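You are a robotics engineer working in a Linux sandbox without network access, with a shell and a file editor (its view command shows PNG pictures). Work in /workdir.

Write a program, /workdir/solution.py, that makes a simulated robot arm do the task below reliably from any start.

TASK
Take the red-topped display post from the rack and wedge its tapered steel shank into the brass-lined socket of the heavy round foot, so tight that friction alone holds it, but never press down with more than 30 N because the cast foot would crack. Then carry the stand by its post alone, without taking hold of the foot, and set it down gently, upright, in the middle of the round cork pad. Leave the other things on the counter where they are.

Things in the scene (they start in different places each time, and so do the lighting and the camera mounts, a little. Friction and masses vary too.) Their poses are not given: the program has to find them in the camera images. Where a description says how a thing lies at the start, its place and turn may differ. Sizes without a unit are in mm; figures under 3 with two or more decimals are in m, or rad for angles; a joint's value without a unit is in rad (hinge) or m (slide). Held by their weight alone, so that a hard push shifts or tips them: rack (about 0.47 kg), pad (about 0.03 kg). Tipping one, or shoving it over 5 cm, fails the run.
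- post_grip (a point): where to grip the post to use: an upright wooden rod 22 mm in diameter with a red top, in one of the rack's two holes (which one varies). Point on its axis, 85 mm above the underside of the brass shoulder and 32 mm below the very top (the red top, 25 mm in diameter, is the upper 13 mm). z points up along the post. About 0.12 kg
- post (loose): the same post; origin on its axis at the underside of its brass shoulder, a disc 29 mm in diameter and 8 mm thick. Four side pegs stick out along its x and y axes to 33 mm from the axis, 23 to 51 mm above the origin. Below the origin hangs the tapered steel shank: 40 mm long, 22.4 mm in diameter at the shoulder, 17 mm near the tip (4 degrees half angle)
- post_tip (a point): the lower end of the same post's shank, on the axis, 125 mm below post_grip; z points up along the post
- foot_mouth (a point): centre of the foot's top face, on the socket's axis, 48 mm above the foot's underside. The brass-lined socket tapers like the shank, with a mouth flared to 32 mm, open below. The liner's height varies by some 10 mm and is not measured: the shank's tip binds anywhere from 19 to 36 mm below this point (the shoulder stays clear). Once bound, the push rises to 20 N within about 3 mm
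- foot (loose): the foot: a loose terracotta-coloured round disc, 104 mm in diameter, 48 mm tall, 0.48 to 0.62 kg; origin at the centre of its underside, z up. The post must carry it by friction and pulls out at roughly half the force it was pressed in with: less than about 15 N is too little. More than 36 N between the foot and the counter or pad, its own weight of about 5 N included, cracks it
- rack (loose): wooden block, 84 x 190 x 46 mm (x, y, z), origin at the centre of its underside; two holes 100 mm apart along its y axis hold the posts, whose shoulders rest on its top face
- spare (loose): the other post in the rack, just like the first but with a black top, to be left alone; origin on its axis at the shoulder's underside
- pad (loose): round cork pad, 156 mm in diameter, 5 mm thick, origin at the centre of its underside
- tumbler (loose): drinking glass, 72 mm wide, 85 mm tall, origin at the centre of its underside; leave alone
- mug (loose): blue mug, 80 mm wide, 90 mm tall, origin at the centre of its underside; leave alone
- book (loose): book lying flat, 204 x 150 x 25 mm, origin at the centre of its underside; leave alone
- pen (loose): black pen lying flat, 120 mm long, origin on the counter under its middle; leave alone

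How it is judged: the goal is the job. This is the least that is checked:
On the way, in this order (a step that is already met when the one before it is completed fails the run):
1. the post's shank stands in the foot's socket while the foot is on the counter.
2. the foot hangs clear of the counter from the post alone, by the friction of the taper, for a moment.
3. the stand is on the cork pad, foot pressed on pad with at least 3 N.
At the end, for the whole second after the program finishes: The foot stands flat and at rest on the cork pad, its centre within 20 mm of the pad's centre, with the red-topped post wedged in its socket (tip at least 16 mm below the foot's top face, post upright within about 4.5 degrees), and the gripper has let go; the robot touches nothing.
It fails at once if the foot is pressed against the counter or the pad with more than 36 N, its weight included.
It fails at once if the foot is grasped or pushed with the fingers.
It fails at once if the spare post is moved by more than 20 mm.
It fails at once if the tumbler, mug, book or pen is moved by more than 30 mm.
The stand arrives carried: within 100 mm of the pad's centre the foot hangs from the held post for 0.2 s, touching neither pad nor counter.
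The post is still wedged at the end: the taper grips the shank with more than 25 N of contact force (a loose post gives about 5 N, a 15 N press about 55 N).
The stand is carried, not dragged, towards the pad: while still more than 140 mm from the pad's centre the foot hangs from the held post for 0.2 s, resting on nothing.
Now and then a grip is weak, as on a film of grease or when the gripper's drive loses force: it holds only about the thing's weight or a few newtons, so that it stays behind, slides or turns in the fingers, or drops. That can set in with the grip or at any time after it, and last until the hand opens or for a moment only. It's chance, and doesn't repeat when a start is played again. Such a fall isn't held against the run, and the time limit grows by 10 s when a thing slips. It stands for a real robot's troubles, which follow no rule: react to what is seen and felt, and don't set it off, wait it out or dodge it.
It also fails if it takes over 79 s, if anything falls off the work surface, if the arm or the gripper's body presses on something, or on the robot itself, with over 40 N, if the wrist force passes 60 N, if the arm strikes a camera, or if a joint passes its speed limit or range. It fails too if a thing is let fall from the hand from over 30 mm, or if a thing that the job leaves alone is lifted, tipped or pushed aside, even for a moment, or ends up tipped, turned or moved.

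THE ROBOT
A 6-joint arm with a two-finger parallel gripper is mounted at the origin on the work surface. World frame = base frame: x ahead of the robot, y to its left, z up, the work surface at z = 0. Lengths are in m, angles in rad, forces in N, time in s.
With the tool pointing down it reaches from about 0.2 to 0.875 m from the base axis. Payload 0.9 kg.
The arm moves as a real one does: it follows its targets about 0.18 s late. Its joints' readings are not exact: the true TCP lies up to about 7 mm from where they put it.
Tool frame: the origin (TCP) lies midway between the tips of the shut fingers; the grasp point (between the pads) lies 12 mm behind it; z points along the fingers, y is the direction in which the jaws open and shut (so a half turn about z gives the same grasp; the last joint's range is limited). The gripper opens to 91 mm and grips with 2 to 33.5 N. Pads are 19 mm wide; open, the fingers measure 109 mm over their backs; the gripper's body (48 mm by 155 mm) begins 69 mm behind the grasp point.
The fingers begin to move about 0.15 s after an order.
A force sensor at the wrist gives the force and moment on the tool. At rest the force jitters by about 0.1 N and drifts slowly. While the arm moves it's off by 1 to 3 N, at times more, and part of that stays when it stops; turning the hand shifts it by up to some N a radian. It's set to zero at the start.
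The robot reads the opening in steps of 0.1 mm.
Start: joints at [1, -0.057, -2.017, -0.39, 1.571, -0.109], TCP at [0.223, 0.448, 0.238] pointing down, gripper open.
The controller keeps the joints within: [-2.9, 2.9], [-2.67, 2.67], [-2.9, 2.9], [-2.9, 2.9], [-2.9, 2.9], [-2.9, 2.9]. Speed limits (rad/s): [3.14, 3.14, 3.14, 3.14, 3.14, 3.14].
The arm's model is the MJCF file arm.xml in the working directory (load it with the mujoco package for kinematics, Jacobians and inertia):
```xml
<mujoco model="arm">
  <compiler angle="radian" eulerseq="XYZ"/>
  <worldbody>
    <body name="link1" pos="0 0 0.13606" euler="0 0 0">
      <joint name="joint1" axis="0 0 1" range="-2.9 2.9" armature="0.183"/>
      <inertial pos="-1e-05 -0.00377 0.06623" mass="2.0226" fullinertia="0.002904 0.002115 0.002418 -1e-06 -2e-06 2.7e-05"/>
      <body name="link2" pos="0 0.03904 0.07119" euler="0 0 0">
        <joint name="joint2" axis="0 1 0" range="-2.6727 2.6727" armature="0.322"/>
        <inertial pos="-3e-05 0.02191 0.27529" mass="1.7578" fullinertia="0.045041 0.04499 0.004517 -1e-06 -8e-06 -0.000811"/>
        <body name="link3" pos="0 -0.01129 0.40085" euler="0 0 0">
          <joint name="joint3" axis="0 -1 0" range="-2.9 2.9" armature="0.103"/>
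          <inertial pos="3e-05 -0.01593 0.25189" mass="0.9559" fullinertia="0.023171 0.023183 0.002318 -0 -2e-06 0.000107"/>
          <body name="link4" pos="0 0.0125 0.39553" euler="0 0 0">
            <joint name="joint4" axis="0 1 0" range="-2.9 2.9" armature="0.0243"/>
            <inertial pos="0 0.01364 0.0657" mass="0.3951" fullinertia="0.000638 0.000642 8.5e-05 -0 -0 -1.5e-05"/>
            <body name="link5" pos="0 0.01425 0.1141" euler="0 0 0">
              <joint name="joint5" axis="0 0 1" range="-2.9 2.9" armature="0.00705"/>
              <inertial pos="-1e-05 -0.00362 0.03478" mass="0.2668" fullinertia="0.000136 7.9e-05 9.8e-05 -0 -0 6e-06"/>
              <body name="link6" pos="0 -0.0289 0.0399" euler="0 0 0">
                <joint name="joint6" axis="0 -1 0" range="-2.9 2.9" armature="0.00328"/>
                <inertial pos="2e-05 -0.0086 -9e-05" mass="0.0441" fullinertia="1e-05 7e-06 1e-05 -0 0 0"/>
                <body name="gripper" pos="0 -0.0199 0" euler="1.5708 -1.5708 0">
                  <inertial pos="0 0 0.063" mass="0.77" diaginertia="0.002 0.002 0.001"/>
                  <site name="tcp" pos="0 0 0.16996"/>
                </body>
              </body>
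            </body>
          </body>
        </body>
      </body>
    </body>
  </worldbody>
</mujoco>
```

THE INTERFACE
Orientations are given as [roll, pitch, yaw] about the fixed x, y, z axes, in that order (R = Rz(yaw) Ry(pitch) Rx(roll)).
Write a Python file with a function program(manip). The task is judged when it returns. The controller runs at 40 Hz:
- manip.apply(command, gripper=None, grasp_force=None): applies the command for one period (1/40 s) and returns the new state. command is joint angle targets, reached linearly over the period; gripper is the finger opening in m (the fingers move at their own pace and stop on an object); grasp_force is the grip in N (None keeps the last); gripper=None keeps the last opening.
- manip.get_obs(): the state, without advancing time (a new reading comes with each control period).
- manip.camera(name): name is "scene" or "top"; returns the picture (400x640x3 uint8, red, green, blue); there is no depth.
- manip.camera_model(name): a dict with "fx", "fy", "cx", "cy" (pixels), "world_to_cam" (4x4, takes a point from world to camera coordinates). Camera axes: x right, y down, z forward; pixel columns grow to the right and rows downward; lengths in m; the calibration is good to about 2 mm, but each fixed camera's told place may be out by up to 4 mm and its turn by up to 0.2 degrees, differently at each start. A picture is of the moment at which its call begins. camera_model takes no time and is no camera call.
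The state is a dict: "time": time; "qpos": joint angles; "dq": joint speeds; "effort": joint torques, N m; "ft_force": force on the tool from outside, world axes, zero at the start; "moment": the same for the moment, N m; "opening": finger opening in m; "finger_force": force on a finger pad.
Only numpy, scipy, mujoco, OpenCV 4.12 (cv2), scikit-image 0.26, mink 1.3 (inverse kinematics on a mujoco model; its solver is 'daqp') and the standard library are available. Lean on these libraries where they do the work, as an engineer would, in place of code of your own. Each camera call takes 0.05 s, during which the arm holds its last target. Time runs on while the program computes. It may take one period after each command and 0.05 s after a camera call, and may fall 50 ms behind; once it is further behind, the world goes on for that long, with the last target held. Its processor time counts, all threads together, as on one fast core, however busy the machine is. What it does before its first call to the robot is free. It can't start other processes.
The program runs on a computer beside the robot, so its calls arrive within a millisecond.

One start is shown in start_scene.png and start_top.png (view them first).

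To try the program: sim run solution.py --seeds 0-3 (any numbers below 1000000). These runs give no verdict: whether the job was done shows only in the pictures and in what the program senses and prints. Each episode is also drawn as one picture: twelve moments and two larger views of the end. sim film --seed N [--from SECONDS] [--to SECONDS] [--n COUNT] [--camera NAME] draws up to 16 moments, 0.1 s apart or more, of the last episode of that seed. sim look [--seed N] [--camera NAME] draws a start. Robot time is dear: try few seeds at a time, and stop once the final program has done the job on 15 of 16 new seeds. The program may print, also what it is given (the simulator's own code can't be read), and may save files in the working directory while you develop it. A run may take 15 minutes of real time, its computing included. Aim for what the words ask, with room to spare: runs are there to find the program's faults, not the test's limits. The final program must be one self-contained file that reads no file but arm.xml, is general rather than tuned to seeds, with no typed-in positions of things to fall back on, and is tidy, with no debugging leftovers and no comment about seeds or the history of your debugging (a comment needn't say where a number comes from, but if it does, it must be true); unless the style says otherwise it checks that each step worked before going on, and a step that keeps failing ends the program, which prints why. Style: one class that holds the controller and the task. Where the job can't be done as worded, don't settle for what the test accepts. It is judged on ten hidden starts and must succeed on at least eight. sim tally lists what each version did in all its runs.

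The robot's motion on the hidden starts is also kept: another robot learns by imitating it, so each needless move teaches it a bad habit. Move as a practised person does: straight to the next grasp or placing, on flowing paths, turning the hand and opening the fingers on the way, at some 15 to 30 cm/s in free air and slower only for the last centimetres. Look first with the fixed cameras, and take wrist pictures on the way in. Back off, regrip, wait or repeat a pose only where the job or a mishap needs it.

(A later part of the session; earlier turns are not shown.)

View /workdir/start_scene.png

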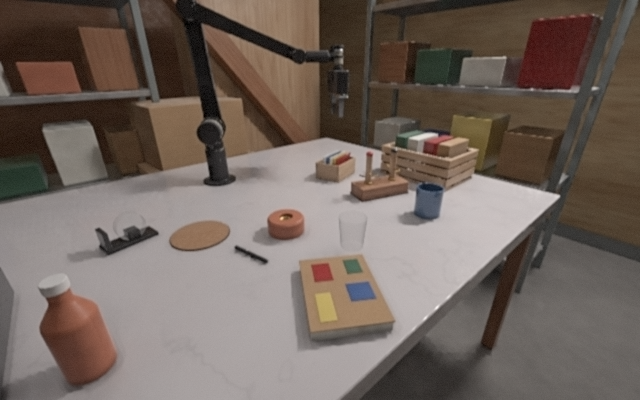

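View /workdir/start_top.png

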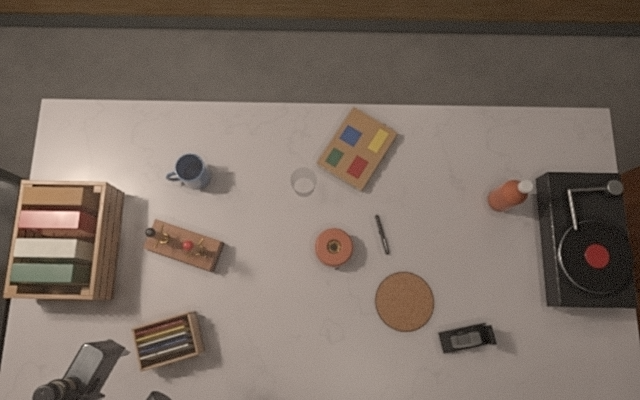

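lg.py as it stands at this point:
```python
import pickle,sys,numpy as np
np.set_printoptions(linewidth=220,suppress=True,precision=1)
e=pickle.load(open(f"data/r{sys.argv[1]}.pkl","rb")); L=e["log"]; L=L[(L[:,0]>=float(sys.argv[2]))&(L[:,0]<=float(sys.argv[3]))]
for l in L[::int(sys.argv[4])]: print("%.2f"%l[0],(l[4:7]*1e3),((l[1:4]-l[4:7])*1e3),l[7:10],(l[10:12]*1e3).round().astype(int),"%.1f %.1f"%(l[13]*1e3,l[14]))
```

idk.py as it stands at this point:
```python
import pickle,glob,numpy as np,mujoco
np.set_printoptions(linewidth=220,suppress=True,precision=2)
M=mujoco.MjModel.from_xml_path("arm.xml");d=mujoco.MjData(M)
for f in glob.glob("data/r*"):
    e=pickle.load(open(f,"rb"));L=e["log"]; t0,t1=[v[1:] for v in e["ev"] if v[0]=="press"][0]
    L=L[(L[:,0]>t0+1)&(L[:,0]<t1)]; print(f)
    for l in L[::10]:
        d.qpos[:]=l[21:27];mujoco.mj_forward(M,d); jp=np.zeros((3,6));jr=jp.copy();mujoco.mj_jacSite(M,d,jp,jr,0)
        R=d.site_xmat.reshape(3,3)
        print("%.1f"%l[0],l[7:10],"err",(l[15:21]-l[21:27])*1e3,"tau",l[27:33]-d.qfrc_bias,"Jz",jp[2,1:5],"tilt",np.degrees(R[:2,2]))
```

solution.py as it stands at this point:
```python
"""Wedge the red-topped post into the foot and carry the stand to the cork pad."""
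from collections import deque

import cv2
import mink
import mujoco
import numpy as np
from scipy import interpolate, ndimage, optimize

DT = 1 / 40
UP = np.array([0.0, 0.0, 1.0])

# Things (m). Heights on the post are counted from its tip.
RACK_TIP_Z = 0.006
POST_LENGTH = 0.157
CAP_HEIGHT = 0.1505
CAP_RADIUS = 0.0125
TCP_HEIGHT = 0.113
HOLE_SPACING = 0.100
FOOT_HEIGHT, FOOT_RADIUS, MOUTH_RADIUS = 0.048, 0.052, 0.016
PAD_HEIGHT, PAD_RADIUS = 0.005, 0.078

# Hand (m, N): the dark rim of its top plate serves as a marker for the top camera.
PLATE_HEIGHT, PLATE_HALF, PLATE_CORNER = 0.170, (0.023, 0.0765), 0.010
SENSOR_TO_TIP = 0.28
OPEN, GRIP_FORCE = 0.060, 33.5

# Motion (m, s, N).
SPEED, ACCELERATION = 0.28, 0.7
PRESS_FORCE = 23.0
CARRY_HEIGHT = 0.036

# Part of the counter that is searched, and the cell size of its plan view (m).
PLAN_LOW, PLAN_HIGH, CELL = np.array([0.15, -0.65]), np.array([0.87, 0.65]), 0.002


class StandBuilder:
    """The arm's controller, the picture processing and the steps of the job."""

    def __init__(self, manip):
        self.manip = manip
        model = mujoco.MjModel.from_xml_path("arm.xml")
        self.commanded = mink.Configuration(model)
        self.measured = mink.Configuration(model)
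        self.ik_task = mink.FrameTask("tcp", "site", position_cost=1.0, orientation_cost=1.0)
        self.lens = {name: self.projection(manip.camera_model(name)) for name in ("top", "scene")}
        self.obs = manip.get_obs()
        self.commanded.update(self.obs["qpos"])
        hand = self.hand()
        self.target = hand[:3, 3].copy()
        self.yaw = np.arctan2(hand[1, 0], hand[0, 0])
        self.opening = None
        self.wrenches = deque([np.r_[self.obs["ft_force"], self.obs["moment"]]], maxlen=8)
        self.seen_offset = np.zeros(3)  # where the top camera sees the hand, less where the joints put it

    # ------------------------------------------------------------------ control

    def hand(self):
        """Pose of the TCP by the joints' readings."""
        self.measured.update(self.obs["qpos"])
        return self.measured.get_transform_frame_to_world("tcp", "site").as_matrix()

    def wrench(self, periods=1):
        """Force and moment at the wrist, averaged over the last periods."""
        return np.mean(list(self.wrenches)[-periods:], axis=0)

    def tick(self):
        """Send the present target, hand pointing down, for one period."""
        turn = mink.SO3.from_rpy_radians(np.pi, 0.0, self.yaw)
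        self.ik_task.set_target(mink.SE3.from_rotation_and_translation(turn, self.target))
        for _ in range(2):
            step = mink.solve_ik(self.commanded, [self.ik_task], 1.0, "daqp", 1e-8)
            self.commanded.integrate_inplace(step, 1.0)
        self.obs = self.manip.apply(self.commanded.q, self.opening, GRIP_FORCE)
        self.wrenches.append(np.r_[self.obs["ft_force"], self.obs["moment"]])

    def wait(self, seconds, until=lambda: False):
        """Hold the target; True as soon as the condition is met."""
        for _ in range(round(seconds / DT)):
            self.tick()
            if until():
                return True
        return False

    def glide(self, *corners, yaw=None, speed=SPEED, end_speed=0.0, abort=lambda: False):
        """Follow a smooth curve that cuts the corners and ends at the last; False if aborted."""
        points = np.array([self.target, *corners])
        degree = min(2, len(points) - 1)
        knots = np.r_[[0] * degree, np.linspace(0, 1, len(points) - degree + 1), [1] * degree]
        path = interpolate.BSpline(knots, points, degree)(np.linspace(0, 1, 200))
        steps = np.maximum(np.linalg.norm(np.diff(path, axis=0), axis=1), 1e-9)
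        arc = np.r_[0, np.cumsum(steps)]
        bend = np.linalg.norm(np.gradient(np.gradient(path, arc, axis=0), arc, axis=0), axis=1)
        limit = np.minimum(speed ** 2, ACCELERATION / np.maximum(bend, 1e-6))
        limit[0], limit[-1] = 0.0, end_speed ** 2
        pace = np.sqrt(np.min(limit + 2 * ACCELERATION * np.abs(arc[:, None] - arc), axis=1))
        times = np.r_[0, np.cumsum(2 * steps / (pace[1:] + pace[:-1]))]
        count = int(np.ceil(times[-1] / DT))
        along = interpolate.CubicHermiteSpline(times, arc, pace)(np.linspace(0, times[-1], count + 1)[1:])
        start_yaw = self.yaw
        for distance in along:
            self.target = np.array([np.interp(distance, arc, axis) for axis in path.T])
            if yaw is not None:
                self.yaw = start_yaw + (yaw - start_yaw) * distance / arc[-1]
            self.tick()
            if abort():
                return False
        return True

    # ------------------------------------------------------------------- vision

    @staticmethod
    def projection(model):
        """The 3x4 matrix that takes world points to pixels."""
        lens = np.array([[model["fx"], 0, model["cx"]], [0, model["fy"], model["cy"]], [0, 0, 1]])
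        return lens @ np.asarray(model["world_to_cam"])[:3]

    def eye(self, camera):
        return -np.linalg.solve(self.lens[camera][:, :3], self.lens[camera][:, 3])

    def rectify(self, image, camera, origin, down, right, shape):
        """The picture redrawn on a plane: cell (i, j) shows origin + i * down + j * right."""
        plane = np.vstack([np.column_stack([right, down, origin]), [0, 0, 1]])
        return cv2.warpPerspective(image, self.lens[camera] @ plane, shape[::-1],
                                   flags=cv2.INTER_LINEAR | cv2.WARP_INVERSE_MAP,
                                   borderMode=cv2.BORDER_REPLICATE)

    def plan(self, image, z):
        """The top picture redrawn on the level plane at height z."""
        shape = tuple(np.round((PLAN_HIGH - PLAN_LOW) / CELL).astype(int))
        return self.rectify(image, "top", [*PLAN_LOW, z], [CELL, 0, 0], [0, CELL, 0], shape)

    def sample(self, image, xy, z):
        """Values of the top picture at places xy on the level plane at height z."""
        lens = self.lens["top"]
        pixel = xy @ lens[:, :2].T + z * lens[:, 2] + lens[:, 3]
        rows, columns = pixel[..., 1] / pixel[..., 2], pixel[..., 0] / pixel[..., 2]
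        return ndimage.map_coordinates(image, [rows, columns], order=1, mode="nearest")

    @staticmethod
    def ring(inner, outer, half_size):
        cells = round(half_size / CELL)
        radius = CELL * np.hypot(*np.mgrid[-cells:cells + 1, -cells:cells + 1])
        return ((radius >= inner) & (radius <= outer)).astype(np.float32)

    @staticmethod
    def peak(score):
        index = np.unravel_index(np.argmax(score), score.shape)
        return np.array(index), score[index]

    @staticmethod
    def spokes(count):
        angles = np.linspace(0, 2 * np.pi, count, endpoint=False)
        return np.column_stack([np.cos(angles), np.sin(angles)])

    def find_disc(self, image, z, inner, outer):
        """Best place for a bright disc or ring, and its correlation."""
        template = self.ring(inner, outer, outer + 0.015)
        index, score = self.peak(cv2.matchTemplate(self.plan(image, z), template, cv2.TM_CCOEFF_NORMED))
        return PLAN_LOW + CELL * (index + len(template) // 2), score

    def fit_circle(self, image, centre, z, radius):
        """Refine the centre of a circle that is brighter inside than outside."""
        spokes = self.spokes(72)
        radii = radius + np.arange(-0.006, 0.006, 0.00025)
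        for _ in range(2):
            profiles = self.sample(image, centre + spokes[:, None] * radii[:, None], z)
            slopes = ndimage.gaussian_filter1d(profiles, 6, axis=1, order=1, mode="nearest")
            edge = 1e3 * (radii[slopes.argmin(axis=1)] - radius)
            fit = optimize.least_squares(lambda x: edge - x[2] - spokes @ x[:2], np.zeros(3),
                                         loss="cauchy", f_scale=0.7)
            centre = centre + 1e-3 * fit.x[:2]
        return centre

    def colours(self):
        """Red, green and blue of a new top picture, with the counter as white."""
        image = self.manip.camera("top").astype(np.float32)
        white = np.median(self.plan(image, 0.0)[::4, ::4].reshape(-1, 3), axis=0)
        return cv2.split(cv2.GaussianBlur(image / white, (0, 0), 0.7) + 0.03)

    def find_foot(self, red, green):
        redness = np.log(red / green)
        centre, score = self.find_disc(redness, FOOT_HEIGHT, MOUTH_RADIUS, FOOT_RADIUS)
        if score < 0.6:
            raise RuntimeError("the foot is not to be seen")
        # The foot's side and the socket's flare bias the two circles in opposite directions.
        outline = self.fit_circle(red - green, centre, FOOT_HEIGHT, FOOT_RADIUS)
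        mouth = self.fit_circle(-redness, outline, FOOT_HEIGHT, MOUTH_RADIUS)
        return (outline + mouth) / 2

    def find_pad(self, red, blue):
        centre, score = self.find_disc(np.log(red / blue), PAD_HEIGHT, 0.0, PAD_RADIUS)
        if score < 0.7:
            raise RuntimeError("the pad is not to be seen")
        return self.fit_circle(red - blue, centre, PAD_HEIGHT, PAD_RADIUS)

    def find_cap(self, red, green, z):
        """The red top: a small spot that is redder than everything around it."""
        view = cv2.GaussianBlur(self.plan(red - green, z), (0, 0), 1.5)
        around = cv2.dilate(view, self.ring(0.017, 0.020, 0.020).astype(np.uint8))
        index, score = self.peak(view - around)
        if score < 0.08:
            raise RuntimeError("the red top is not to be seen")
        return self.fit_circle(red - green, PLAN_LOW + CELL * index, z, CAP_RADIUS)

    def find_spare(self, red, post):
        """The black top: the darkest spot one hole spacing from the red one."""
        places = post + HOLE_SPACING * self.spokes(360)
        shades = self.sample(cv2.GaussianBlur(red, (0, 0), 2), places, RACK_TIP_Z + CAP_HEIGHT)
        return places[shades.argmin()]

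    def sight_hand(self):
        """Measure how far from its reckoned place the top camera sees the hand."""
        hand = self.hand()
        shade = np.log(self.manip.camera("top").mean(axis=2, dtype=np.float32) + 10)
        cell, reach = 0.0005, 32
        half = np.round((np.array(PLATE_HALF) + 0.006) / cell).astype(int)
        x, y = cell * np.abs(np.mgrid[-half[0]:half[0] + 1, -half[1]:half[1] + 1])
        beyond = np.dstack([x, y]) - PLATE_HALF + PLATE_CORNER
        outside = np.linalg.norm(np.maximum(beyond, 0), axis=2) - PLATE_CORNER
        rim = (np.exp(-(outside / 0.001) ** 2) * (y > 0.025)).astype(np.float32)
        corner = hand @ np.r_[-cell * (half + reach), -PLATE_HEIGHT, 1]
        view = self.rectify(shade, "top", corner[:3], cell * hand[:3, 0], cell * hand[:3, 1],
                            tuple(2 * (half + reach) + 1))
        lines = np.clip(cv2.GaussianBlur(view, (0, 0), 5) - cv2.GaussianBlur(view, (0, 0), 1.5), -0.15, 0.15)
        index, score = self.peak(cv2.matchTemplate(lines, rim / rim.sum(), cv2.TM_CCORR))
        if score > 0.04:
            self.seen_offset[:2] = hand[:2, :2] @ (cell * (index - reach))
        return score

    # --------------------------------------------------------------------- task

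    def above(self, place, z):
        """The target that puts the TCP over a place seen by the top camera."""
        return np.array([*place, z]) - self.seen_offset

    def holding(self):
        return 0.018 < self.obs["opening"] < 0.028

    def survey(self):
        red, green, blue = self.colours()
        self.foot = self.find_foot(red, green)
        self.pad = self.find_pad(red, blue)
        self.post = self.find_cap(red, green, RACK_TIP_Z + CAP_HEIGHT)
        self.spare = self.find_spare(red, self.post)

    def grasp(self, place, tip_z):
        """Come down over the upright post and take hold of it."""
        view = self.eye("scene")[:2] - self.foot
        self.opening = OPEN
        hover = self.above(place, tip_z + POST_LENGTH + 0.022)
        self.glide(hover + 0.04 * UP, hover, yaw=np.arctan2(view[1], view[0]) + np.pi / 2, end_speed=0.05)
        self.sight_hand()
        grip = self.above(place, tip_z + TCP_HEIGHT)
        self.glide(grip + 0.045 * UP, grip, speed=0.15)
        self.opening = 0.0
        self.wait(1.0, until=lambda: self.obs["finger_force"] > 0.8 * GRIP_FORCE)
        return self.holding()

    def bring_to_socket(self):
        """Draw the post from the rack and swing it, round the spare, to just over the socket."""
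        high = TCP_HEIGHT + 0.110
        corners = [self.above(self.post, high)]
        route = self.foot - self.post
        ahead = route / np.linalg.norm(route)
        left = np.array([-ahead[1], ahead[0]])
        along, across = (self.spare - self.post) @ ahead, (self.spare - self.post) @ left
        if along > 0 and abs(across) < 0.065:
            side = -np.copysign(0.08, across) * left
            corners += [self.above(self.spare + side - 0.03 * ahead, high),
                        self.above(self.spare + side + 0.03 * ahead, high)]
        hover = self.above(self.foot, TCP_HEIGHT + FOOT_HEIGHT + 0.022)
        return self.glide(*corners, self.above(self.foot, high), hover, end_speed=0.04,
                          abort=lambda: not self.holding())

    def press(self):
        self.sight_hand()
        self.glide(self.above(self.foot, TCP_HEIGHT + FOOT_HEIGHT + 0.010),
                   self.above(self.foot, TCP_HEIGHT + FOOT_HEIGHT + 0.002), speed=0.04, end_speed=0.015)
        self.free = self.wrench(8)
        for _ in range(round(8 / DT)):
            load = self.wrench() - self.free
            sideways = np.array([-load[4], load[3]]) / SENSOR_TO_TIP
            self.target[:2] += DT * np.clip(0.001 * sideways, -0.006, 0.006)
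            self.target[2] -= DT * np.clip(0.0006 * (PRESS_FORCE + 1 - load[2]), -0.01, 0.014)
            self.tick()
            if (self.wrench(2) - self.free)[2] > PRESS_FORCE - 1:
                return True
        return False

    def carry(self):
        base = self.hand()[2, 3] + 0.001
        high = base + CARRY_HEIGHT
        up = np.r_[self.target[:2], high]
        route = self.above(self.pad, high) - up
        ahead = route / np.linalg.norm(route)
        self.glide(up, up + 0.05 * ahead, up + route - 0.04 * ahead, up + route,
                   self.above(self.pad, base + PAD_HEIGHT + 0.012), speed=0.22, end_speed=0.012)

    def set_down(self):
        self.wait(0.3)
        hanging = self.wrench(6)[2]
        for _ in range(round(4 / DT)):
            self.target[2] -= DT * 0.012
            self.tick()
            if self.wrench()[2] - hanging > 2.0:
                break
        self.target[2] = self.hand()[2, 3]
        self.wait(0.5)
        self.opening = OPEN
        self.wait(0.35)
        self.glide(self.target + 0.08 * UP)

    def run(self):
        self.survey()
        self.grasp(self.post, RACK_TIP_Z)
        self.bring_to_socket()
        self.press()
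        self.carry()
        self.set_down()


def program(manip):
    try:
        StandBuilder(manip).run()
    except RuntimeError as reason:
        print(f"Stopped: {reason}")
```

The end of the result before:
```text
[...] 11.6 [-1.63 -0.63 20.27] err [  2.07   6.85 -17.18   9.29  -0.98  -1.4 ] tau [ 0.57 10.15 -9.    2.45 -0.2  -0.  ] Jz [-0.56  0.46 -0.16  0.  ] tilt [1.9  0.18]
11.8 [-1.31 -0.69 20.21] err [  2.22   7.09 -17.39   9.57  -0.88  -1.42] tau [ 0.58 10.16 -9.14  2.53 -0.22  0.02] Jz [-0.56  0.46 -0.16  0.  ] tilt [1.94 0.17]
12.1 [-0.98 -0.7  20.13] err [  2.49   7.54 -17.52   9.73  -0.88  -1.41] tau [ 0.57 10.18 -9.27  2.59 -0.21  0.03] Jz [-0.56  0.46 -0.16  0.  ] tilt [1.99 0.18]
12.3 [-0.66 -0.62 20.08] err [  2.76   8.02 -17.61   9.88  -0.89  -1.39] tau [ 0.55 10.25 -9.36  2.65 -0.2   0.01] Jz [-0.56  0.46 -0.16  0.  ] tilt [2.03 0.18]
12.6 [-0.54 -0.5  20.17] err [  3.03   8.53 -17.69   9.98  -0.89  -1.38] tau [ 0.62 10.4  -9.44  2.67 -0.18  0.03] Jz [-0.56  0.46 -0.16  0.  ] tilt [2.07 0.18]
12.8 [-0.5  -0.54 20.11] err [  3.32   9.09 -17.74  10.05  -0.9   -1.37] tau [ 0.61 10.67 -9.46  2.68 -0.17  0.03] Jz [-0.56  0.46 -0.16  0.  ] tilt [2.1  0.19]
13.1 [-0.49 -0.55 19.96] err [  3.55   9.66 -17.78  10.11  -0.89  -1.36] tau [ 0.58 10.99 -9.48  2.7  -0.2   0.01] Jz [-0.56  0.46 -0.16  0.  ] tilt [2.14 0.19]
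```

```bash
cd /workdir; python3 - <<'E'
s=open("solution.py").read()
s=s.replace('''PRESS_FORCE = 23.0
CARRY_HEIGHT = 0.036
''','''PRESS_FORCE = 23.0
CARRY_HEIGHT = 0.038
JOINT_STIFFNESS = np.array([1300.0, 1300.0, 530.0, 250.0, 150.0, 150.0])  # N m / rad, roughly
ATTEMPTS = 4
''')
s=s.replace('''PAD_HEIGHT, PAD_RADIUS = 0.005, 0.078
''','''PAD_HEIGHT, PAD_RADIUS = 0.005, 0.078
SEATED_TIP_Z = 0.018  # a little below the middle of the range in which the tip binds
''')
s=s.replace('''        self.opening = None
''','''        self.trim = np.zeros(6)  # joint offsets that make the yielding arm push straight down
        self.opening = None
''')
s=s.replace('''    def tick(self):
        """Send the present target, hand pointing down, for one period."""
        turn = mink.SO3.from_rpy_radians(np.pi, 0.0, self.yaw)
        self.ik_task.set_target(mink.SE3.from_rotation_and_translation(turn, self.target))
''','''    def height(self):
        return self.hand()[2, 3]

    def turn(self):
        return mink.SO3.from_rpy_radians(np.pi, 0.0, self.yaw)

    def tick(self):
        """Send the present target, hand pointing down, for one period."""
        self.ik_task.set_target(mink.SE3.from_rotation_and_translation(self.turn(), self.target))
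''')
s=s.replace("apply(self.commanded.q, self","apply(self.commanded.q + self.trim, self")
a=s.index("    def press(self):"); b=s.index("def program")
s=s[:a]+'''    def yield_sideways(self, load, gain):
        """Let the shank find the socket's axis; the moment shows a side force best."""
        sideways = np.array([-load[4], load[3]]) / SENSOR_TO_TIP
        self.target[:2] += DT * np.clip(gain * sideways, -0.010, 0.010)

    def enter(self):
        self.sight_hand()
        mouth = self.above(self.foot, TCP_HEIGHT + FOOT_HEIGHT)
        self.glide(mouth + 0.010 * UP, mouth + 0.002 * UP, speed=0.04, end_speed=0.025)
        self.unloaded = self.wrench(8)
        while self.height() > mouth[2] - 0.042:
            load = self.wrench(2) - self.unloaded
            if load[2] > 3.0:
                return True
            self.yield_sideways(load, 0.003)
            self.target[2] -= DT * 0.025
            self.tick()
        return False

    def press(self):
        start = self.height()
        pressed = False
        for _ in range(round(4.0 / DT)):
            hand = self.hand()
            load = self.wrench(2) - self.unloaded
            pressed = load[2] > PRESS_FORCE - 1.0
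            if pressed or hand[2, 3] < start - 0.010:
                break
            jacobian = np.kron(np.eye(2), hand[:3, :3]) @ self.measured.get_frame_jacobian("tcp", "site")
            drift = np.r_[self.target[:2] - hand[:2, 3], 0.0, np.cross(hand[:3, 2], -UP)]
            push = DT * np.clip(2.0 * (PRESS_FORCE + 1.0 - load[2]), -30.0, 22.0)
            self.trim += DT * 2.5 * np.linalg.solve(jacobian, drift) - push * jacobian[2] / JOINT_STIFFNESS
            self.target[2] -= push * 0.00012
            self.yield_sideways(load, 0.001)
            self.tick()
        self.target[2] = self.height()
        trim = self.trim
        for share in np.linspace(1, 0, 13)[1:]:
            self.trim = share * trim
            self.tick()
        return pressed

    def lift(self):
        self.base = self.target[2]
        self.glide(self.target + 0.016 * UP, speed=0.04, end_speed=0.04)
        return -(self.wrench(3) - self.unloaded)[2]

    def carry(self):
        high = self.base + CARRY_HEIGHT
        up = np.r_[self.target[:2], high]
        route = self.above(self.pad, high) - up
        ahead = route / np.linalg.norm(route)
        self.glide(up, up + 0.05 * ahead, up + route - 0.04 * ahead, up + route,
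                   self.above(self.pad, self.base + PAD_HEIGHT + 0.020), speed=0.22, end_speed=0.035)

    def set_down(self):
        landing = self.base + PAD_HEIGHT
        while self.height() > landing - 0.012:
            self.target[2] -= DT * np.clip(2.5 * (self.target[2] - landing), 0.012, 0.035)
            self.tick()
            if (self.wrench() - self.unloaded)[2] > -2.0:
                break
        self.wait(0.2)
        self.opening = OPEN
        self.wait(0.25)
        self.glide(self.target + 0.08 * UP)
        self.wait(0.3)

    def run(self):
        self.survey()
        self.grasp(self.post, RACK_TIP_Z)
        self.bring_to_socket()
        self.enter()
        self.press()
        self.lift()
        self.carry()
        self.set_down()


'''+s[b:]
open("solution.py","w").write(s)
E
rm data/r*; cat solution.py devtail.py > dev.py; cat >> dev.py <<'E'
def FAULT(s,g,f):
    if s.phase=="carry" and s.b.obs["time"]>s.t0+.6 or s.phase=="set_down": f=2.
    return g,f
E
sim run dev.py --seeds 4-4; python3 lg.py $(ls data | grep ^r | head -1 | tr -dc 0-9) 5 20 2; python3 idk.py
```

```text
seed 4: ran (13.77 s)
  peaks (forces smoothed over 0.04 s; joint_speed as a share of its limit): {'wrist_N': 21.7, 'joint_speed': 0.16}
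  printed:
    r453225 survey[0.0]= sight_hand[1.9]=0.0989[-3.4  3.8] grasp[0.0]=True bring_to_socket[3.0]=True sight_hand[5.1]=0.0738[-1.3  4.1] enter[5.1]=True press[7.0]=True lift[8.9]=5.8334 carry[9.4]= set_down[11.0]=
seed 4 drawn, picture: /workdir/pics/film_20_4.png
1 run
5.00 [598.4  -4.1 209.6] [ -3.8 -16.1 -19.2] [-0.2  0.7 -0.9] [-29  26] 22.6 33.5
5.05 [597.5 -10.6 205.3] [ -3.  -10.3 -19.5] [-0.   0.7 -1.1] [-45  13] 22.6 33.5
5.10 [596.5 -15.  200.1] [ -2.1  -6.  -17.1] [ 0.   0.9 -1.5] [-17   6] 22.6 33.5
5.20 [594.9 -19.4 190.4] [-0.6 -1.7 -8.2] [-0.1  0.4 -1.9] [-7 18] 22.6 33.5
5.25 [594.6 -20.2 187.4] [-0.6 -1.  -7.1] [ 0.   0.6 -1.6] [ 9 19] 22.6 33.5
5.30 [594.5 -20.6 185.3] [-0.9 -0.6 -7. ] [-0.   0.9 -1. ] [17 -1] 22.6 33.5
5.35 [594.4 -20.7 183.5] [-1.  -0.5 -7. ] [-0.4  0.7 -1.4] [22  5] 22.6 33.5
5.40 [594.2 -20.8 181.6] [-1.1 -0.5 -7.1] [-0.2  1.1 -1.2] [35 -6] 22.6 33.5
5.45 [594.  -20.8 179.6] [-1.1 -0.5 -7. ] [-0.2  0.9 -1.4] [38  1] 22.6 33.5
5.50 [593.7 -20.8 177.6] [-1.  -0.5 -6.9] [-0.   0.8 -1.1] [22  6] 22.6 33.5
5.55 [593.4 -20.9 175.6] [-0.9 -0.5 -6.9] [-0.2  0.9 -1.3] [32  3] 22.6 33.5
5.60 [593.1 -20.9 173.5] [-0.7 -0.4 -6.8] [-0.   1.2 -1.3] [33 12] 22.6 33.5
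5.65 [592.9 -21.  171.6] [-0.6 -0.4 -6.8] [-0.1  1.  -1.3] [13 11] 22.6 33.5
5.70 [592.7 -21.  169.6] [-0.4 -0.3 -6.6] [ 0.1  0.7 -0.8] [19  0] 22.6 33.5
5.75 [592.6 -21.1 167.6] [-0.3 -0.3 -5.8] [-0.   1.  -1.1] [27  5] 22.6 33.5
5.80 [592.5 -21.2 165.7] [-0.2 -0.2 -5.2] [-0.1  0.9 -1.1] [32  8] 22.6 33.5
5.85 [592.4 -21.2 164.1] [-0.1 -0.2 -4.8] [-0.3  0.7 -1.2] [23 -6] 22.6 33.5
5.90 [592.4 -21.3 162.6] [-0.  -0.1 -4.6] [-0.4  0.7 -1. ] [28 18] 22.6 33.5
5.95 [592.4 -21.3 161.2] [-0.  -0.1 -4.5] [-0.5  0.6 -1.3] [24  6] 22.6 33.5
6.00 [592.4 -21.3 159.9] [-0.  -0.  -4.4] [-0.2  0.7 -1.3] [28 -9] 22.6 33.5
6.05 [592.4 -21.4 158.6] [-0.  -0.  -4.4] [ 0.2  1.1 -1.5] [33  0] 22.6 33.5
6.10 [592.4 -21.4 157.3] [-0.  -0.  -4.3] [-0.1  1.  -1.3] [19 10] 22.6 33.5
6.15 [592.4 -21.4 156.1] [-0.   0.  -4.3] [ 0.   0.8 -1.6] [25 -9] 22.6 33.5
6.20 [592.4 -21.4 154.8] [-0.   0.  -4.3] [ 0.2  1.  -1. ] [  4 -36] 22.6 33.5
6.25 [592.5 -21.4 153.7] [-0.1  0.  -4.5] [ 0.   0.8 -0.8] [  2 -36] 22.6 33.5
6.30 [592.5 -21.4 152.4] [-0.1  0.  -4.4] [-0.1  0.5 -0.8] [ -4 -47] 22.6 33.5
6.35 [592.5 -21.5 151.2] [-0.1  0.  -4.4] [-0.3  0.2 -0.9] [-25 -70] 22.6 33.5
6.40 [592.5 -21.5 149.9] [-0.   0.  -4.4] [ 0.2  0.3 -0.8] [-28 -72] 22.6 33.5
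6.45 [592.5 -21.5 148.7] [-0.   0.  -4.4] [ 0.1  0.6 -1.2] [-15 -87] 22.6 33.5
6.50 [592.6 -21.5 147.4] [-0.   0.  -4.4] [ 0.1  0.8 -1.1] [-31 -92] 22.6 33.5
6.55 [592.6 -21.6 146.2] [-0.   0.  -4.4] [ 0.4  0.6 -0.8] [-26 -93] 22.6 33.5
6.60 [592.6 -21.6 144.9] [ 0.   0.  -4.4] [ 0.3  0.7 -0.8] [ -40 -114] 22.6 33.5
6.65 [592.7 -21.6 143.7] [ 0.   0.  -4.4] [ 0.3  0.3 -0.8] [ -60 -118] 22.6 33.5
6.70 [592.7 -21.6 142.4] [ 0.  -0.  -4.4] [ 0.6  0.2 -1.1] [ -60 -132] 22.6 33.5
6.75 [592.8 -21.7 141.2] [ 0.  -0.  -4.5] [ 0.4  0.5 -0.7] [ -61 -130] 22.6 33.5
6.80 [592.9 -21.7 140. ] [ 0.  -0.  -4.5] [ 0.3  0.8 -0.5] [ -41 -104] 22.6 33.5
6.85 [593.1 -21.7 139. ] [-0.1 -0.  -4.7] [0.3 0.8 0.1] [-11 -71] 22.6 33.5
6.90 [593.3 -21.7 137.9] [-0.3 -0.1 -4.9] [0.4 0.8 0.8] [ 14 -25] 22.6 33.5
6.95 [593.6 -21.5 137. ] [-0.5 -0.2 -5.2] [0.1 0.9 1.9] [28 31] 22.6 33.5
7.00 [593.9 -21.2 136.2] [-0.9 -0.6 -5.1] [-0.   0.6  2.7] [23 48] 22.6 33.5
7.05 [594.4 -20.8 135.5] [-1.3 -1.  -4.6] [-0.5  0.9  4.5] [29 96] 22.6 33.5
7.10 [594.7 -20.8 135.1] [-1.6 -1.  -4.3] [-0.8  0.7  6.4] [ 70 178] 22.6 33.5
7.15 [594.8 -20.7 134.8] [-1.8 -1.1 -4.1] [-0.7  0.7  7.8] [ 80 216] 22.6 33.5
7.20 [594.9 -20.6 134.6] [-1.9 -1.2 -4.1] [-0.7  0.8  8.9] [ 70 205] 22.6 33.5
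7.25 [594.8 -20.6 134.4] [-1.9 -1.2 -4. ] [-0.6  0.8  9.9] [ 52 193] 22.6 33.5
7.30 [594.7 -20.6 134.3] [-1.8 -1.1 -4. ] [-0.2  0.8 11. ] [ 52 172] 22.6 33.5
7.35 [594.5 -20.8 134.1] [-1.7 -0.9 -4. ] [-0.3  0.9 11.8] [ 57 156] 22.6 33.5
7.40 [594.3 -21.  134. ] [-1.5 -0.8 -4. ] [-0.3  1.  12.8] [ 57 136] 22.6 33.5
7.45 [594.4 -21.1 133.9] [-1.6 -0.7 -4.1] [-0.3  1.  13.8] [ 84 141] 22.6 33.5
7.50 [594.1 -21.1 133.8] [-1.4 -0.6 -4. ] [-0.3  0.9 14.6] [ 55 104] 22.6 33.5
7.55 [594.  -21.1 133.7] [-1.2 -0.6 -4. ] [-0.1  0.9 15.7] [40 65] 22.6 33.5
7.60 [593.8 -21.2 133.6] [-1.  -0.5 -4. ] [ 0.1  1.  16.5] [26 21] 22.6 33.5
7.65 [593.7 -21.3 133.6] [-1.  -0.4 -4.1] [ 0.2  1.1 16.1] [37 -9] 22.6 33.5
7.70 [593.6 -21.4 133.6] [-0.9 -0.3 -4.1] [ 0.3  1.  16. ] [ 31 -36] 22.6 33.5
7.75 [593.6 -21.4 133.6] [-0.9 -0.3 -4.2] [ 0.4  1.  15.9] [ 32 -31] 22.6 33.5
7.80 [593.5 -21.5 133.5] [-0.7 -0.2 -4.2] [ 0.6  1.  17.2] [  8 -63] 22.6 33.5
7.85 [593.4 -21.6 133.4] [-0.6 -0.1 -4.2] [ 0.8  1.  18. ] [   8 -102] 22.6 33.5
7.90 [593.3 -21.6 133.4] [-0.5 -0.1 -4.2] [ 1.   1.2 18.4] [  12 -121] 22.6 33.5
7.95 [593.2 -21.7 133.3] [-0.4 -0.  -4.2] [ 0.9  1.3 19. ] [   6 -130] 22.6 33.5
8.00 [593.1 -21.7 133.3] [-0.3 -0.  -4.2] [ 1.1  1.2 19.4] [   7 -168] 22.6 33.5
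8.05 [593.  -21.8 133.2] [-0.2  0.1 -4.2] [ 1.2  1.1 19.8] [   4 -176] 22.6 33.5
8.10 [593.  -21.8 133.2] [-0.1  0.1 -4.2] [ 1.1  1.1 20.1] [   1 -187] 22.6 33.5
8.15 [593.  -21.8 133.2] [-0.   0.1 -4.2] [ 1.2  1.1 20.4] [   3 -193] 22.6 33.5
8.20 [592.9 -21.9 133.2] [ 0.1  0.1 -4.3] [ 1.5  1.1 20.3] [   3 -222] 22.6 33.5
8.25 [592.8 -21.9 133.2] [ 0.2  0.1 -4.3] [ 1.6  1.4 20.5] [   1 -240] 22.6 33.5
8.30 [592.7 -21.9 133.2] [ 0.4  0.2 -4.3] [ 1.6  1.4 20.4] [   0 -261] 22.6 33.5
8.35 [592.6 -21.9 133.2] [ 0.5  0.2 -4.3] [ 1.6  1.3 20.3] [  -2 -275] 22.6 33.5
8.40 [592.6 -21.9 133.2] [ 0.6  0.2 -4.4] [ 1.7  1.4 20.3] [  -3 -286] 22.6 33.5
8.45 [592.6 -21.9 133.2] [ 0.6  0.2 -4.4] [ 1.8  1.4 20.3] [   0 -305] 22.6 33.5
8.50 [592.6 -22.  133.2] [ 0.7  0.2 -4.4] [ 1.7  1.3 20.3] [   5 -302] 22.6 33.5
8.55 [592.5 -22.  133.2] [ 0.8  0.2 -4.5] [ 1.8  1.3 20.3] [  -9 -306] 22.6 33.5
8.60 [592.5 -22.  133.2] [ 0.8  0.2 -4.5] [ 1.8  1.2 20.2] [ -11 -322] 22.6 33.5
8.65 [592.6 -22.  133.1] [ 0.9  0.2 -4.5] [ 1.7  1.2 21.3] [ -11 -275] 22.6 33.5
8.70 [592.6 -22.  133.1] [0.9 0.2 0. ] [ 1.8  1.2 21.6] [  -6 -303] 22.6 33.5
8.75 [592.4 -22.1 133.1] [1.1 0.4 0. ] [ 1.8  1.2 19.6] [ -18 -348] 22.6 33.5
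8.80 [592.7 -22.1 133.1] [0.7 0.3 0. ] [ 1.3  1.1 20.3] [  -8 -208] 22.6 33.5
8.85 [592.8 -22.  133.1] [ 0.6  0.3 -0. ] [ 1.   0.8 15.4] [ -22 -229] 22.6 33.5
8.90 [592.7 -22.1 133.2] [ 0.7  0.3 -0.1] [ 1.7  0.9 14.7] [ -25 -303] 22.6 33.5
8.95 [592.7 -22.  133.2] [ 0.7  0.2 -0.1] [ 1.8  0.7 11.1] [ -30 -297] 22.6 33.5
9.00 [592.8 -22.  133.3] [0.7 0.2 0.6] [1.5 0.7 9. ] [ -19 -292] 22.6 33.5
9.05 [593.  -21.9 133.3] [0.5 0.1 2.5] [0.8 0.7 6.2] [ -16 -208] 22.6 33.5
9.10 [593.  -21.9 133.4] [0.4 0.1 4.3] [1.1 0.6 4.3] [ -16 -204] 22.6 33.5
9.15 [592.8 -21.9 133.4] [0.6 0.1 6.2] [1.7 0.7 1.9] [ -49 -334] 22.6 33.5
9.20 [592.2 -21.9 133.5] [1.2 0.1 8. ] [ 1.9  0.9 -0.5] [ -52 -435] 22.6 33.5
9.25 [591.2 -21.8 133.5] [2.2 0.1 9.9] [ 1.1  0.7 -2.7] [ -19 -248] 22.6 33.5
9.30 [590.  -21.8 133.6] [ 3.4 -0.  11.7] [ 0.4  0.7 -5.5] [ -36 -170] 22.6 33.5
9.35 [589.1 -21.6 134. ] [ 4.4 -0.1 13.2] [-0.2  0.7 -6.8] [ 16 -58] 22.6 33.5
9.40 [588.9 -20.8 135.3] [ 4.6 -0.9 13.8] [-0.8  1.1 -7.3] [46 77] 22.6 33.5
9.45 [589.3 -20.5 137.8] [ 4.1 -1.3 12.2] [-0.6  0.9 -6.7] [ 55 126] 22.6 33.5
9.50 [590.3 -20.8 140.9] [ 3.1 -1.1 11.7] [-0.3  0.8 -6.7] [22 30] 22.6 33.5
9.55 [591.1 -21.6 144.1] [ 1.8 -1.  12.8] [ 0.6  1.  -6.3] [ -21 -141] 22.6 33.5
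9.60 [591.7 -21.9 147.4] [-0.1 -2.6 14.6] [ 0.3  0.7 -6.6] [  -5 -100] 22.6 33.5
9.65 [591.8 -21.8 151. ] [-2.1 -5.6 15. ] [ 0.6  0.5 -6.7] [ 19 -91] 22.6 33.5
9.70 [591.5 -21.5 155.1] [ -4.6 -10.1  13.9] [-0.3  0.4 -6.5] [49  4] 22.6 33.5
9.75 [590.5 -22.8 159.3] [ -7.5 -14.5  11.4] [ 0.1  1.7 -6.1] [175  20] 22.6 33.5
9.80 [589.2 -25.8 163.4] [-11.1 -18.9   7.7] [ 0.4  1.1 -6.6] [187 -17] 22.6 33.5
9.85 [587.7 -30.3 167.6] [-15.4 -23.1   3.5] [ 0.4  1.4 -5.5] [177 -89] 22.6 33.5
9.90 [584.8 -36.4 170.5] [-18.5 -26.2   0.7] [-0.1  1.4 -5.3] [ 124 -196] 22.6 33.5
9.95 [580.3 -43.5 171.7] [-20.1 -28.2  -0.6] [ 0.5  0.9 -5.9] [ 131 -159] 22.6 33.5
10.00 [574.7 -51.4 171.8] [-20.7 -29.5  -0.7] [-0.   1.1 -6. ] [151 -60] 22.6 33.5
10.05 [568.8 -60.1 171.9] [-20.9 -29.9  -0.7] [-1.5  1.1 -4.5] [59 23] 23.7 1.9
10.10 [563.2 -69.2 172.5] [-21.4 -30.   -1.4] [ 0.3  1.1 -4.4] [ 16 -66] 23.8 2.8
10.15 [558.4 -78.5 174.3] [-22.7 -29.9  -3.2] [-0.5  0.8 -0.7] [16 24] 23.8 2.2
10.20 [553.  -87.9 175.5] [-23.4 -29.6  -4.4] [ 0.4  1.8 -0.4] [ 39 -10] 23.8 2.1
10.25 [547.  -97.3 175.8] [-23.4 -29.3  -4.7] [ 0.2  1.5 -1.2] [26 18] 23.8 2.1
10.30 [ 540.9 -106.6  175.8] [-23.4 -29.2  -4.7] [-0.1  1.  -1.6] [32 12] 23.8 2.1
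10.35 [ 534.8 -115.7  175.9] [-23.4 -29.2  -4.7] [-0.2  1.2 -2. ] [31 19] 23.8 2.1
10.40 [ 528.8 -124.7  175.9] [-23.5 -29.4  -4.7] [-0.4  1.8 -1.3] [62  2] 23.8 2.1
10.45 [ 522.6 -134.   175.9] [-23.4 -29.3  -4.7] [-0.1  1.3 -1.5] [28 13] 23.8 2.1
10.50 [ 516.5 -143.2  175.9] [-23.4 -29.2  -4.7] [-0.7  0.6 -1.6] [30 20] 23.8 2.1
10.55 [ 510.4 -152.4  175.9] [-23.4 -29.2  -4.7] [-0.5  0.9 -1.3] [22 12] 23.8 2.1
10.60 [ 504.2 -161.6  175.8] [-23.3 -29.1  -4.7] [-0.3  0.6 -1.8] [27 16] 23.8 2.1
10.65 [ 498.1 -170.9  175.8] [-23.3 -29.   -4.7] [-0.4  0.4 -1.3] [26 11] 23.8 2.1
10.70 [ 491.9 -180.1  175.8] [-23.  -28.5  -4.7] [ 0.1  0.4 -1.6] [21  6] 23.8 2.1
10.75 [ 485.8 -189.3  175.8] [-21.7 -26.7  -4.8] [-0.2 -0.  -1.8] [25 21] 23.8 2.1
10.80 [ 479.8 -198.4  175.8] [-19.6 -23.3  -5.9] [ 0.2  0.4 -1.2] [21  9] 23.8 2.1
10.85 [ 473.6 -208.   175.7] [-16.1 -17.8  -8. ] [-0.1  1.1 -1.2] [19 18] 23.8 2.1
10.90 [ 468.7 -215.4  175.1] [-12.8 -12.9 -10.6] [-1.   0.6 -0.9] [ 1 31] 23.8 2.2
10.95 [ 464.7 -221.2  173.8] [ -9.7  -8.3 -13.1] [ 0.3  0.3 -0.6] [-37  11] 23.8 2.2
11.00 [ 461.5 -225.1  171.7] [ -6.6  -4.6 -13.6] [-0.4  0.8 -0.6] [-16  57] 23.8 2.2
11.05 [ 459.2 -227.7  168.8] [ -4.3  -2.  -11.6] [-0.5  0.9 -0.7] [-29  25] 23.8 2.2
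11.10 [ 457.5 -229.   165.6] [-2.5 -0.7 -8.3] [-0.6  1.  -1.4] [ 2 42] 23.8 2.2
11.15 [ 456.3 -229.5  162.9] [-1.4 -0.2 -5.6] [-0.2  0.7 -1.3] [16 21] 23.8 2.1
11.20 [ 455.8 -229.8  161. ] [-0.8  0.1 -3.8] [-0.2  0.8 -1.4] [21 12] 23.8 2.1
11.25 [ 455.5 -229.7  159.8] [-0.6  0.1 -2.6] [-0.4  1.  -1.3] [38 12] 23.8 2.1
11.30 [ 455.7 -229.3  159.1] [-0.7 -0.3 -1.8] [-0.4  0.9 -1.2] [35 12] 23.8 2.1
11.35 [ 455.9 -228.8  158.6] [-1.  -0.9 -1.3] [-0.3  1.  -1.3] [33 -7] 23.8 2.1
11.40 [ 455.7 -229.   158.2] [-0.8 -0.7 -1. ] [-0.3  1.2 -0.4] [27 17] 24.9 0.0
11.45 [ 455.7 -229.4  158.3] [-0.7 -0.2 -1.1] [-0.1  1.2  0.2] [21 10] 29.8 0.0
11.50 [ 455.5 -229.7  158.2] [-0.5  0.  -0.8] [ 0.  1. -0.] [17  8] 36.4 0.0
11.55 [ 455.5 -229.7  158.2] [-0.5  0.   0.9] [-0.1  1.  -0. ] [35 10] 43.6 0.0
11.60 [ 455.5 -229.7  158.2] [-0.5  0.   4.2] [-0.1  0.9  0.1] [26 10] 51.0 0.0
11.65 [ 454.9 -229.4  157.9] [ 0.  -0.2  9.3] [ 0.2  1.  -0.5] [38 -1] 56.7 0.0
11.70 [ 454.1 -229.   158.5] [ 0.8 -0.7 15.3] [-0.1  1.  -1. ] [22  6] 58.8 0.0
11.75 [ 453.8 -229.   161.2] [ 1.1 -0.7 20.7] [ 0.1  1.2 -0.9] [15  4] 59.5 0.0
11.80 [ 453.9 -229.3  166. ] [ 1.  -0.4 25.8] [ 0.3  0.9 -0.5] [22 -4] 59.8 0.0
11.85 [ 454.  -229.6  172.3] [ 0.9 -0.1 30.5] [-0.2  0.3 -0.2] [13  2] 60.0 0.0
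11.90 [ 454.2 -229.9  179.9] [ 0.8  0.2 32.6] [-0.6  0.3  0.1] [26  4] 60.0 0.0
11.95 [ 454.4 -230.   188.7] [ 0.5  0.4 32. ] [-0.4  0.7  0.5] [25  9] 60.0 0.0
12.00 [ 454.7 -230.2  197.8] [ 0.2  0.5 29.4] [0.3 0.  0.3] [15  0] 60.0 0.0
12.05 [ 454.9 -230.4  206.7] [ 0.   0.7 25.5] [-0.2  0.3  0.2] [15  3] 60.0 0.0
12.10 [ 455.  -230.4  214.6] [-0.1  0.7 20.8] [-0.1  0.5  0.5] [10  1] 60.0 0.0
12.15 [ 455.1 -230.4  221.3] [-0.1  0.8 15.7] [-0.3  0.8  0.6] [25  5] 60.0 0.0
12.20 [ 455.  -230.4  226.6] [-0.1  0.7 10.6] [0.  1.  0.3] [26  2] 60.0 0.0
12.25 [ 455.  -230.3  230.4] [-0.1  0.6  6.8] [0.  1.3 0.1] [14  4] 60.0 0.0
12.30 [ 454.9 -230.1  232.9] [0.  0.4 4.3] [-0.2  0.6  0.1] [ 6 -4] 60.0 0.0
12.35 [ 454.8 -229.9  234.4] [0.1 0.3 2.9] [0.1 0.9 0.7] [19  9] 60.0 0.0
12.40 [ 454.8 -229.8  235.3] [0.2 0.1 2. ] [-0.   0.9  0.4] [29  6] 60.0 0.0
12.45 [ 454.7 -229.8  235.8] [0.2 0.1 1.4] [-0.2  1.  -0. ] [28  5] 60.0 0.0
data/r453225.pkl
8.0 [ 1.09  1.25 19.4 ] err [ -2.14  10.06 -20.36  14.65  -3.61  -2.79] tau [ -0.59  12.72 -10.22   3.5   -0.04  -0.07] Jz [-0.59  0.47 -0.15 -0.  ] tilt [ 0.03 -0.05]
8.2 [ 1.6   1.36 20.48] err [ -3.05  11.56 -20.92  14.61   0.01  -2.88] tau [ -0.67  13.31 -10.85   3.75   0.02  -0.05] Jz [-0.59  0.47 -0.15 -0.  ] tilt [-0.04 -0.19]
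8.5 [ 1.7   1.34 20.34] err [ -3.12  13.7  -20.49  14.64   1.32  -2.93] tau [ -0.6   13.32 -11.02   3.84   0.07  -0.08] Jz [-0.59  0.47 -0.15 -0.  ] tilt [-0.05 -0.15]
8.8 [ 1.76  1.16 19.58] err [ -2.06   5.77 -10.56  15.26   2.57  -1.84] tau [-0.48 11.02 -9.57  3.79  0.05 -0.07] Jz [-0.59  0.47 -0.15 -0.  ] tilt [-0.14 -0.15]
```

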